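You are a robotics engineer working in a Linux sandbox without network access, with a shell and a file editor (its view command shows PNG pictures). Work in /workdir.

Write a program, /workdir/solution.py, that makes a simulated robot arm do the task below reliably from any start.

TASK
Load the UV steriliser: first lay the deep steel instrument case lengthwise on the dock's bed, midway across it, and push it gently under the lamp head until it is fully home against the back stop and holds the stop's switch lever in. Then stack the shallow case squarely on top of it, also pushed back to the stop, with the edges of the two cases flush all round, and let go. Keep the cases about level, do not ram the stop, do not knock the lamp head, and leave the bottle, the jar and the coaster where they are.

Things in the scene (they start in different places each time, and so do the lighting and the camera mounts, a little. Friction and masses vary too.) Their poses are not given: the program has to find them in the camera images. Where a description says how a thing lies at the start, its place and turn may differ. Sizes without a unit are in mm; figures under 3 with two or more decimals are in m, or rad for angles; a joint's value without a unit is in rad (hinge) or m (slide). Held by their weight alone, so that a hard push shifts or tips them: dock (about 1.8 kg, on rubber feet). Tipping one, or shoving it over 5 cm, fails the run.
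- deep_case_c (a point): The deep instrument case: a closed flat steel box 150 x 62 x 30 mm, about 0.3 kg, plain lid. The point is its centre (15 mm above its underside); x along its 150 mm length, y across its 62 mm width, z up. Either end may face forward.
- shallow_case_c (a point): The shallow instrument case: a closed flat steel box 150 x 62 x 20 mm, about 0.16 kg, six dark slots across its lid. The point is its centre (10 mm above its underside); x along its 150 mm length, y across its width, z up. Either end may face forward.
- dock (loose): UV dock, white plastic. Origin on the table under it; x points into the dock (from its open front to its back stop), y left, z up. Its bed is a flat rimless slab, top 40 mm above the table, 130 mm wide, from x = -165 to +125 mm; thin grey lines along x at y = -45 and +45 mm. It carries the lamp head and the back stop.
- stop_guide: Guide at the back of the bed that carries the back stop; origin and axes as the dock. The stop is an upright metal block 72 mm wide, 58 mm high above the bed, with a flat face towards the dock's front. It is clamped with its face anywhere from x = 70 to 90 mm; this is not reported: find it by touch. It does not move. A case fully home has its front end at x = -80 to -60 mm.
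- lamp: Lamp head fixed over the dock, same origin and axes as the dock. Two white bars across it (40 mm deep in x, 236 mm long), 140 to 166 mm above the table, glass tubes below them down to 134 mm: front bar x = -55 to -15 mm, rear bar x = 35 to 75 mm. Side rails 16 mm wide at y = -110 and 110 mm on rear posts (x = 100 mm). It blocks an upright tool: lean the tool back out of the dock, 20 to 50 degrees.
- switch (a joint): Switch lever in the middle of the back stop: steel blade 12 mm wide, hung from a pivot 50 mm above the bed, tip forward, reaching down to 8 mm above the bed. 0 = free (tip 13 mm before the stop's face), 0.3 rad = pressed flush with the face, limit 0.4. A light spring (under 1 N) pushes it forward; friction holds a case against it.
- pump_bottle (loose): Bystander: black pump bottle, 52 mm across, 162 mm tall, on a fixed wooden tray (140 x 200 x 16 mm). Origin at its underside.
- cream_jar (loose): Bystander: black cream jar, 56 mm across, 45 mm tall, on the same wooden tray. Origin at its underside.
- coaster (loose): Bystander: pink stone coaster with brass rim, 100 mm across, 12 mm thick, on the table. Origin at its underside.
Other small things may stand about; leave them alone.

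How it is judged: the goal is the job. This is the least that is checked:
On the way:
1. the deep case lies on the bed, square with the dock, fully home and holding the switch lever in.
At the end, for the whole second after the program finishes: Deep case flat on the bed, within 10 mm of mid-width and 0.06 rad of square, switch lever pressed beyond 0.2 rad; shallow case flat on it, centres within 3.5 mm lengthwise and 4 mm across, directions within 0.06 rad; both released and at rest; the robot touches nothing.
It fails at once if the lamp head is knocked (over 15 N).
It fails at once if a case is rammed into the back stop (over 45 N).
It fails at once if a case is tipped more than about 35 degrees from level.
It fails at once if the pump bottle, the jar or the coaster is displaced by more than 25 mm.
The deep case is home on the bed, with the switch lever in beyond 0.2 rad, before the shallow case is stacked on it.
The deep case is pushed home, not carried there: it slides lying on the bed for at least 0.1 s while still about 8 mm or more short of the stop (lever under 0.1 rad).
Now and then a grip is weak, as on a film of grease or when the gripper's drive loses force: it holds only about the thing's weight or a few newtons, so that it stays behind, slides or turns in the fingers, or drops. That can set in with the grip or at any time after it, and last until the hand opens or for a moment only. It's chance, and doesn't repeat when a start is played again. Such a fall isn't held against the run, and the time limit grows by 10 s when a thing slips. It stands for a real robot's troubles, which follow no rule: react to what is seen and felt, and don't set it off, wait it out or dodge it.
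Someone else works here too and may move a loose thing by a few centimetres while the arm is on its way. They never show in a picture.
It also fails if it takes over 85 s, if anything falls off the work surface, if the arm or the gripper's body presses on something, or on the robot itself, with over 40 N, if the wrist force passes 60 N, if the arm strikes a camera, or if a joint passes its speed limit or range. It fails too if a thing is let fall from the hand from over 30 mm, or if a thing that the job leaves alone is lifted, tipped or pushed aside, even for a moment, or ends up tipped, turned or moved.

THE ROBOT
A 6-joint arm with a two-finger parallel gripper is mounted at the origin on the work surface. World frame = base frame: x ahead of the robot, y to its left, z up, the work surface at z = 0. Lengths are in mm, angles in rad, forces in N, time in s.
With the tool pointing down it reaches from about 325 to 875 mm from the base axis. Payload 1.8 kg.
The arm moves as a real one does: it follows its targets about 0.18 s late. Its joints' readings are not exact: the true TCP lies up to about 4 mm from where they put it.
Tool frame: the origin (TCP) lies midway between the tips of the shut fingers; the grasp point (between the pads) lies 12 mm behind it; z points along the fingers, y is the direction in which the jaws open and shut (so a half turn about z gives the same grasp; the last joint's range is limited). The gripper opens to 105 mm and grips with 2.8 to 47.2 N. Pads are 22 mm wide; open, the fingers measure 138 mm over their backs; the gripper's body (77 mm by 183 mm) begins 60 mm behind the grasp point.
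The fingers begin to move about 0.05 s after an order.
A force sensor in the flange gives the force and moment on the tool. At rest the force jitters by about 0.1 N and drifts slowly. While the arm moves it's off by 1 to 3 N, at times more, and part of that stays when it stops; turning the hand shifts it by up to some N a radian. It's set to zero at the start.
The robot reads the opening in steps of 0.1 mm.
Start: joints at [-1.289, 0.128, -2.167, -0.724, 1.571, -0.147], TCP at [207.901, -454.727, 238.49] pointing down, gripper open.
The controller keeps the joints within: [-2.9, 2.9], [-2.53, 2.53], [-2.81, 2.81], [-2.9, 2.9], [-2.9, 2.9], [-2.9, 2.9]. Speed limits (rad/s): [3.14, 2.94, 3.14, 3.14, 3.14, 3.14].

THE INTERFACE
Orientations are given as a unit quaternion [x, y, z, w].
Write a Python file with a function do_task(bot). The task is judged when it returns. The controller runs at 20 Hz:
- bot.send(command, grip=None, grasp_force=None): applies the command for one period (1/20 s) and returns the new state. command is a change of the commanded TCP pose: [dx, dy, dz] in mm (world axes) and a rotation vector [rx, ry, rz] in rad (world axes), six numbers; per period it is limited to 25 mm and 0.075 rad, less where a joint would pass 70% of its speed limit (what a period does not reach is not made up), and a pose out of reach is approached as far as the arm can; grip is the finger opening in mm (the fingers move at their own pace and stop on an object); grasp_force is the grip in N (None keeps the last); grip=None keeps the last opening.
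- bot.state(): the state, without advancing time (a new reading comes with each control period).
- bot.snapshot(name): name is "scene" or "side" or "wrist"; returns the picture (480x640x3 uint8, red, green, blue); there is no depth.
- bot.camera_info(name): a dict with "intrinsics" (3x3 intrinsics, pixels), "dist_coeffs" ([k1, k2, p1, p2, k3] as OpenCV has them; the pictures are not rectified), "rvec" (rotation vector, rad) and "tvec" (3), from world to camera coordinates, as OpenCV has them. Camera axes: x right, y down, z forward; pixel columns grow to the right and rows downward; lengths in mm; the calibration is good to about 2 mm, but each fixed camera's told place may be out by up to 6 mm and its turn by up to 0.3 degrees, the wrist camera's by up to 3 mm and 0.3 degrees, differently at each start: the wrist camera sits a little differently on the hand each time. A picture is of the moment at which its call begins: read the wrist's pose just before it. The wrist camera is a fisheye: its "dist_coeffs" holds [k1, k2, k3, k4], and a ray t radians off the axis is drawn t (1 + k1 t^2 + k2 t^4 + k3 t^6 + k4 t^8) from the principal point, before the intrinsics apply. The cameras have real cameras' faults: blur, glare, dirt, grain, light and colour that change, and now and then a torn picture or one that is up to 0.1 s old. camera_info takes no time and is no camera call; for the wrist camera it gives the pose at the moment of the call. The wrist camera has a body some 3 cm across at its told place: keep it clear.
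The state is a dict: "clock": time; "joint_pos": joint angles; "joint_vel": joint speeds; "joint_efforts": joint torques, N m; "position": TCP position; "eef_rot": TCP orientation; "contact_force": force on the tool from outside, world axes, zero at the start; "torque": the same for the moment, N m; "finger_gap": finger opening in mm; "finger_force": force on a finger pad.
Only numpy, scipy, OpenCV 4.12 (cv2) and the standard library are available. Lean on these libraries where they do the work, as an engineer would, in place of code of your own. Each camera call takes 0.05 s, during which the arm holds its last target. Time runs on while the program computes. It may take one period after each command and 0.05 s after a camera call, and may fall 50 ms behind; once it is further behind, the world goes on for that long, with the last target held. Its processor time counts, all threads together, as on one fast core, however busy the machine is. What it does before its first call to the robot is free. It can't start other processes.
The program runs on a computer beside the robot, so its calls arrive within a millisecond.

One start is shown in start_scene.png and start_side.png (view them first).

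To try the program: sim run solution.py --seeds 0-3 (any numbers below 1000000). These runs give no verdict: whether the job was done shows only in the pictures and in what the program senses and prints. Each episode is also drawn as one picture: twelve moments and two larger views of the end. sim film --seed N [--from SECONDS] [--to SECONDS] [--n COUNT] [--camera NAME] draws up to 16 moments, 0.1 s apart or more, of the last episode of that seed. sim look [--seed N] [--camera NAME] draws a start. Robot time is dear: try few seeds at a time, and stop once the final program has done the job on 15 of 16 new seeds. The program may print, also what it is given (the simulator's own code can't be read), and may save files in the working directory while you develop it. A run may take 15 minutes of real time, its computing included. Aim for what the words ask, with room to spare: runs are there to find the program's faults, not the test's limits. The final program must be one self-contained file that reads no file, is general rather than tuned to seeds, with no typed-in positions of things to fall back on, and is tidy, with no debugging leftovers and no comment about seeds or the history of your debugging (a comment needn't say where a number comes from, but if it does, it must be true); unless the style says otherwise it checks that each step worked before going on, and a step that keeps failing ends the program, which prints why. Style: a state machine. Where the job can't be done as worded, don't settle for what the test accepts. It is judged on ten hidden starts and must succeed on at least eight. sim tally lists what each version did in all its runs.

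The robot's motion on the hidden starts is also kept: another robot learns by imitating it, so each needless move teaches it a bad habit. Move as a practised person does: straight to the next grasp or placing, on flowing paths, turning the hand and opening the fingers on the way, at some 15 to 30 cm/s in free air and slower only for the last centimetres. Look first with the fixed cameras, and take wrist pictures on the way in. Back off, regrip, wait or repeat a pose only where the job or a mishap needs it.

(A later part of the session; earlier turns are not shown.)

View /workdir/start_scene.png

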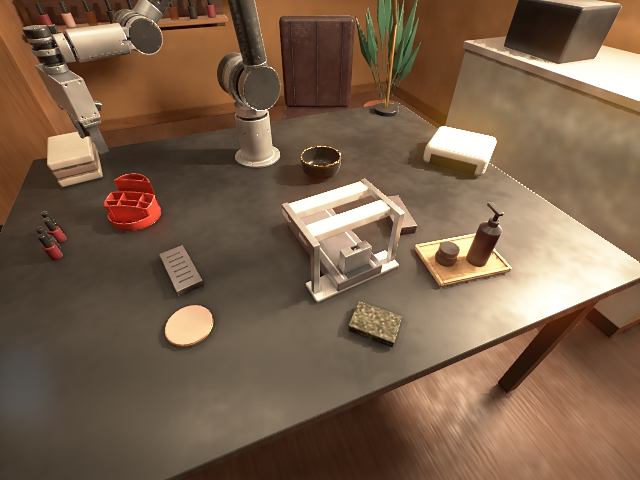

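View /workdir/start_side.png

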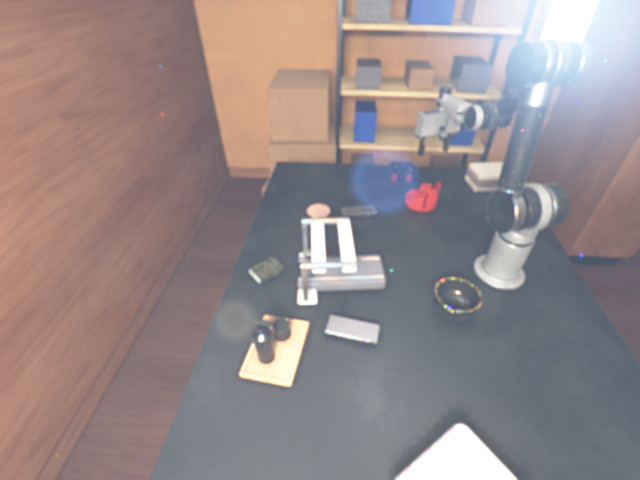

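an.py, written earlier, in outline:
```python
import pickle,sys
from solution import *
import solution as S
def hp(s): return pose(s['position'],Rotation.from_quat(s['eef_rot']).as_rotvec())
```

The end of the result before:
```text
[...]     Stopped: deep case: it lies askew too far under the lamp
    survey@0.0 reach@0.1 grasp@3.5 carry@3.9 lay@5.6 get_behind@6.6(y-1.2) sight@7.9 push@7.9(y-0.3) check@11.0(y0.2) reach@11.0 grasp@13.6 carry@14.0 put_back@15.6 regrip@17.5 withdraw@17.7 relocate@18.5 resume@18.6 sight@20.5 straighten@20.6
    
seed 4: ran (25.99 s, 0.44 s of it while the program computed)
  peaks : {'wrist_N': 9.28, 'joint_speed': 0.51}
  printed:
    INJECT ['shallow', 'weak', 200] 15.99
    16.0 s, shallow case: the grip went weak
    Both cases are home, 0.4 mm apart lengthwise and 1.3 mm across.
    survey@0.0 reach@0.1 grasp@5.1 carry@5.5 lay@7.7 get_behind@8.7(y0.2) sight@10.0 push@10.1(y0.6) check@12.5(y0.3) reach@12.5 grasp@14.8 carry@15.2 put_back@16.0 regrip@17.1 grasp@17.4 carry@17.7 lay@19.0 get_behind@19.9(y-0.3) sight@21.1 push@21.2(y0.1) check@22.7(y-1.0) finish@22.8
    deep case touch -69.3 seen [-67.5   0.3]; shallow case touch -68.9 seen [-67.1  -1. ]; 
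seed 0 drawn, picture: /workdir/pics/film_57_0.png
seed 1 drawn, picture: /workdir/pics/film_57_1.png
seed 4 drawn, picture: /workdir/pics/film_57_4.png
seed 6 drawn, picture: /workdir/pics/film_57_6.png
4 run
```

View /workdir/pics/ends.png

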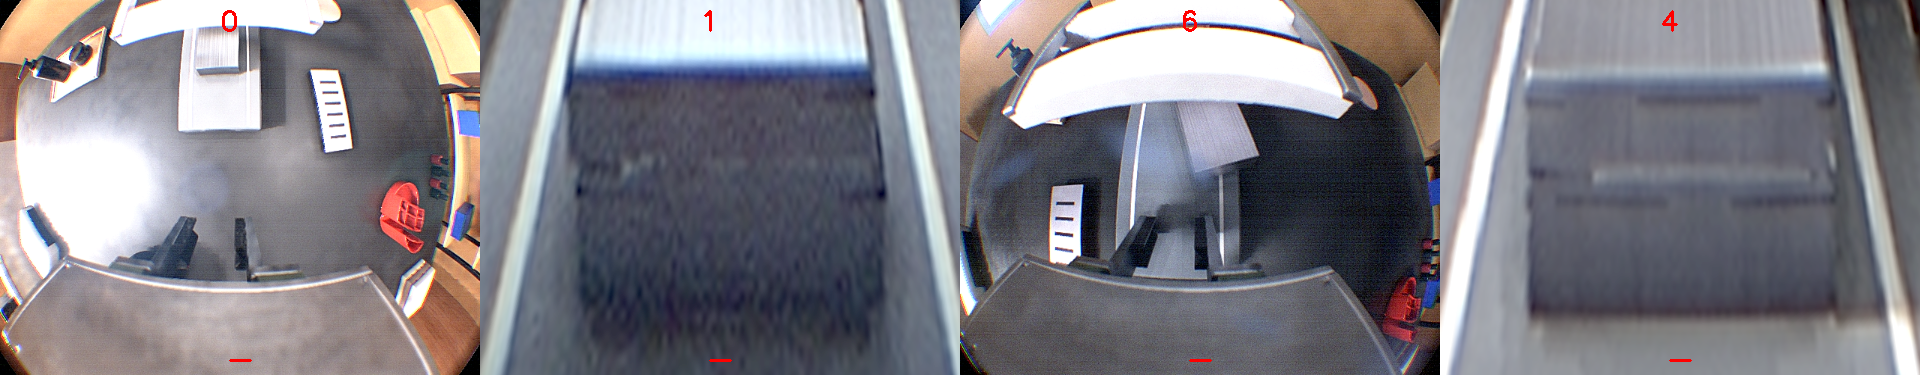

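```bash
cd /workdir; c(){ python3 an.py s $@ | sed -E 's/ c \[[^]]*\]//'; echo; }; c 0 6.8 7.5; c 0 15.7 16.7 2; python3 an.py p 0 6 20 | cut -c1-150; python3 -c "
from an import *
print([(e[0][:5],round(e[1],1),*np.round(e[2][:2,3],1).tolist()) for e in load(0)['ev']][:13])"; c 1 10.2 12.6 3; python3 an.py p 1 10 13 | cut -c1-150;  python3 an.py p 0 8 20 >/dev/null
```

View /workdir/pics/an.png

```text
6.81 carry  [-57.3  63.6  67.0] l22 lag [  7.1 -36.7   0.3] F [-7.0 -4.7 -6.7] g61.8 f42
6.86 carry  [-55.2  54.3  67.2] l22 lag [  6.4 -34.0  -0.4] F [-6.9 -4.0 -5.1] g61.8 f42
6.91 carry  [-52.9  44.5  67.6] l22 lag [  5.3 -29.7  -1.3] F [-8.6 -3.7 -5.4] g61.8 f42
6.96 carry  [-50.7  35.3  68.3] l22 lag [  4.0 -24.9  -2.6] F [-8.1 -5.0 -2.6] g65.1 f0
7.01 carry  [-49.0  27.5  68.7] l22 lag [  3.1 -20.3  -3.7] F [-9.3 -5.5 -1.8] g67.0 f3
7.06 carry  [-47.8  21.0  68.9] l22 lag [  2.3 -15.8  -4.7] F [-8.2 -3.9 -2.9] g67.6 f0
7.11 carry  [-46.7  15.6  69.3] l22 lag [  1.4 -11.2  -6.0] F [-8.0 -3.3 -3.0] g67.9 f0
7.16 carry  [-46.0  11.6  69.3] l23 lag [ 0.8 -7.7 -6.5] F [-7.0 -1.8 -0.7] g63.9 f0
7.21 lay    [-45.6   8.8  69.1] l23 lag [ 0.3 -8.3 -6.3] F [-8.4 -1.0  5.5] g60.8 f42
7.26 lay    [-45.1   6.8  69.0] l23 lag [-0.1 -6.4 -7.1] F [-8.6  0.1 10.7] g60.8 f42
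7.31 put_ba [-44.8   5.1  69.0] l23 lag [-0.6 -3.7 -6.8] F [-8.2  0.4 14.9] g60.8 f42
7.36 put_ba [-44.7   3.8  68.7] l23 lag [-1.0 -0.2 -5.9] F [-6.1 -2.1  1.2] g60.8 f42
7.41 put_ba [-45.1   3.1  67.6] l23 lag [-1.3  4.5 -4.0] F [-7.0 -3.7 -1.3] g61.8 f11
7.46 put_ba [-45.4   3.1  67.1] l23 lag [-2.2 10.2 -2.4] F [-7.2 -3.9 -2.3] g61.8 f9

15.73 push   [-70.4  -1.5  50.4] l30 lag [ 2.4  0.6 -0.9] F [-7.1 -3.8 -3.8] g36.0 f0
15.83 push   [-68.8  -1.6  50.4] l30 lag [ 2.3  0.8 -0.9] F [-7.9 -3.9 -3.9] g36.0 f0
15.93 push   [-67.1  -1.7  50.4] l30 lag [ 2.3  1.0 -0.9] F [-7.9 -3.8 -4.1] g36.0 f0
16.03 push   [-65.5  -1.9  50.4] l30 lag [ 2.3  1.3 -0.9] F [-7.5 -4.2 -3.5] g36.0 f0
16.13 push   [-63.9  -2.0  50.4] l30 lag [ 2.3  1.7 -0.9] F [-8.0 -4.3 -4.1] g36.0 f0
16.23 push   [-62.4  -1.3  50.4] l30 lag [ 2.4  0.5 -0.9] F [-7.8 -4.5 -4.2] g36.0 f0
16.33 push   [-60.8  -1.1  50.4] l30 lag [ 2.4 -0.4 -0.9] F [-8.1 -4.5 -3.8] g36.0 f0
16.43 push   [-59.3  -1.1  50.4] l30 lag [ 2.5 -0.3 -0.9] F [-8.3 -5.1 -4.0] g36.0 f0
16.53 withdr [-57.7  -1.2  50.4] l30 lag [-0.8  0.0 -0.0] F [-7.9 -4.1 -4.0] g36.0 f0
16.63 withdr [-57.2  -1.2  50.8] l30 lag [-2.6 -0.2  2.6] F [-7.7 -4.2 -4.8] g36.0 f0

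6.26 carry  | PLAIN [534.0 145.1  73.0] yaw-6.6 tilt0 s1.00 n27
6.66 carry  | DOCK_ [608.3 -58.4   2.9] yaw-10.8 tilt0 s0.47 n135 | PLAIN [535.7  50.3  79.7] yaw-10.6 tilt0 s1.00 n9
8.86 regrip  | PLAIN [535.6 110.5  31.6] yaw-9.1 tilt0 s1.00 n30
9.41 grasp 
9.46 grasp  | DOCK_ [605.5 -57.5   0.0] yaw-11.3 tilt0 s0.97 n185
9.61 grasp  | PLAIN [535.3 109.9  32.1] yaw-9.0 tilt0 s0.94 n32
10.16 carry  | DOCK_ [615.6 -62.8   1.9] yaw-11.5 tilt0 s0.45 n164 | PLAIN [534.8  98.1  61.7] yaw-9.3 tilt0 s1.00 n25
10.62 carry  | DOCK_ [612.6 -60.2   2.2] yaw-10.8 tilt0 s0.65 n127 | PLAIN [540.2  16.1  79.4] yaw-11.1 tilt0 s1.00 n7
11.18 lay  | DOCK_ [612.4 -60.8   1.6] yaw-11.0 tilt0 s0.92 n133
13.22 sight  | DOCK_ [584.1 -54.8   1.1] yaw-10.8 tilt0 s0.70 n174 | PLAIN [552.1 -47.7  73.2] yaw-11.1 tilt0 s1.00 n36
17.23 relocate  | DOCK_ [612.1 -60.4   1.7] yaw-10.8 tilt0 s0.75 n170
17.34 relocate 
17.39 relocate  | DOCK_ [605.4 -57.5   0.0] yaw-11.4 tilt0 s0.96 n185 | PLAIN [455.4 -44.2  72.8] yaw-10.2 tilt0 s0.79 n19
17.56 relocate 
17.61 relocate  | DOCK_ [605.5 -57.5   0.0] yaw-11.4 tilt0 s0.96 n185 | PLAIN [ 456.3 -235.0   25.0] yaw-0.5 tilt0 s1.00 n54
18.61 relocate  | DOCK_ [613.6 -60.2   1.6] yaw-10.8 tilt0 s0.74 n214
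18.72 relocate 
18.77 relocate  | DOCK_ [605.4 -57.5   0.0] yaw-11.3 tilt0 s0.96 n185 | PLAIN [ 489.2 -138.1   85.4] yaw-11.5 tilt11 s0.62 n40
18.95 relocate 
19.00 relocate  | DOCK_ [605.4 -57.5   0.0] yaw-11.3 tilt0 s0.97 n185 | PLAIN [ 456.3 -235.0   25.0] yaw-0.5 tilt0 s1.00 n54
[('surve', 0.1, 605.8, -57.1), ('reach', 5.0, 605.8, -57.1), ('grasp', 5.4, 605.8, -57.1), ('carry', 7.2, 605.8, -57.1), ('lay', 7.3, 605.8, -57.1), ('put_b', 8.7, 605.8, -57.1), ('regri', 9.4, 605.8, -57.1), ('grasp', 9.7, 605.8, -57.1), ('carry', 11.1, 612.6, -60.2), ('lay', 12.0, 612.4, -60.8), ('get_b', 13.2, 612.4, -60.8), ('sight', 13.3, 584.1, -54.8), ('push', 16.5, 584.1, -54.8)]
10.23 reach  [-84.2  -2.9  50.7] l30 lag [-7.2  0.1  1.8] F [-2.6  7.7  1.0] g36.0 f1
10.38 reach  [-89.6  -2.4  53.4] l30 lag [-9.9  2.8 14.1] F [1.0 7.5 2.4] g36.0 f0
10.53 reach  [-98.8   0.1  64.5] l30 lag [-6.5 17.1 19.3] F [0.1 6.5 1.1] g36.0 f0
10.68 reach  [-101.7   14.6   83.3] l30 lag [ 0.7 35.5  5.2] F [-1.0  5.4  3.6] g40.1 f0
10.94 reach  [-98.8  64.6  91.1] l27 lag [ 5.8 24.2 -2.6] F [1.5 9.1 5.0] g86.6 f0
11.09 reach  [-95.8  85.5  86.4] l25 lag [10.8 44.1  2.1] F [-0.9  4.4  3.0] g95.6 f0
11.24 reach  [-87.9 121.0  87.1] l22 lag [ 8.5 37.4 -0.3] F [1.9 8.0 3.2] g96.0 f0
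11.56 reach  [-80.8 160.0  88.3] l20 lag [ 0.3 19.1 -3.2] F [1.2 4.6 2.4] g96.0 f0
11.71 reach  [-81.6 174.5  85.9] l19 lag [-4.0 13.8 -4.4] F [1.4 4.4 1.8] g96.0 f0
11.86 reach  [-84.4 186.3  85.1] l20 lag [ -7.2   7.4 -23.4] F [1.0 5.6 4.1] g96.0 f0
12.01 reach  [-90.4 193.0  67.4] l19 lag [ -9.8   7.4 -29.0] F [3.4 3.2 2.6] g96.0 f0
12.21 reach  [-100.6  199.5   38.4] l18 lag [ -4.8   5.2 -20.5] F [1.9 5.7 3.7] g96.0 f0
12.36 reach  [-105.1  203.4   21.8] l18 lag [ -2.4   3.2 -11.4] F [1.7 5.2 1.9] g96.0 f0
12.51 reach  [-107.7  205.5   12.5] l18 lag [-1.4  2.5 -3.5] F [1.1 5.7 3.5] g96.0 f0

10.08 check  | PLAIN [591.3 146.2  70.1] yaw10.6 tilt0 s0.65 n20
10.78 reach  | DOCK_ [592.7 146.7   0.7] yaw10.6 tilt0 s0.70 n186 | SLOTT [496.9 305.8  23.2] yaw-22.6 tilt0 s0.99 n81
11.24 reach  | DOCK_ [593.8 147.6  -0.1] yaw10.3 tilt0 s0.59 n167 | SLOTT [534.6 291.9  25.1] yaw-20.9 tilt0 s0.92 n51
11.41 reach  | DOCK_ [594.1 146.7   0.3] yaw10.7 tilt0 s0.72 n173 | SLOTT [498.7 308.4  21.1] yaw-22.6 tilt0 s1.00 n76
12.01 reach  | DOCK_ [592.5 147.1   0.4] yaw10.5 tilt0 s0.78 n129 | SLOTT [498.9 308.7  20.5] yaw-22.7 tilt0 s1.00 n90
12.61 grasp 
12.66 grasp  | DOCK_ [588.3 148.2  -0.0] yaw10.1 tilt0 s0.69 n234
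12.91 grasp  | SLOTT [499.7 309.0  20.8] yaw-22.8 tilt0 s0.90 n94
```

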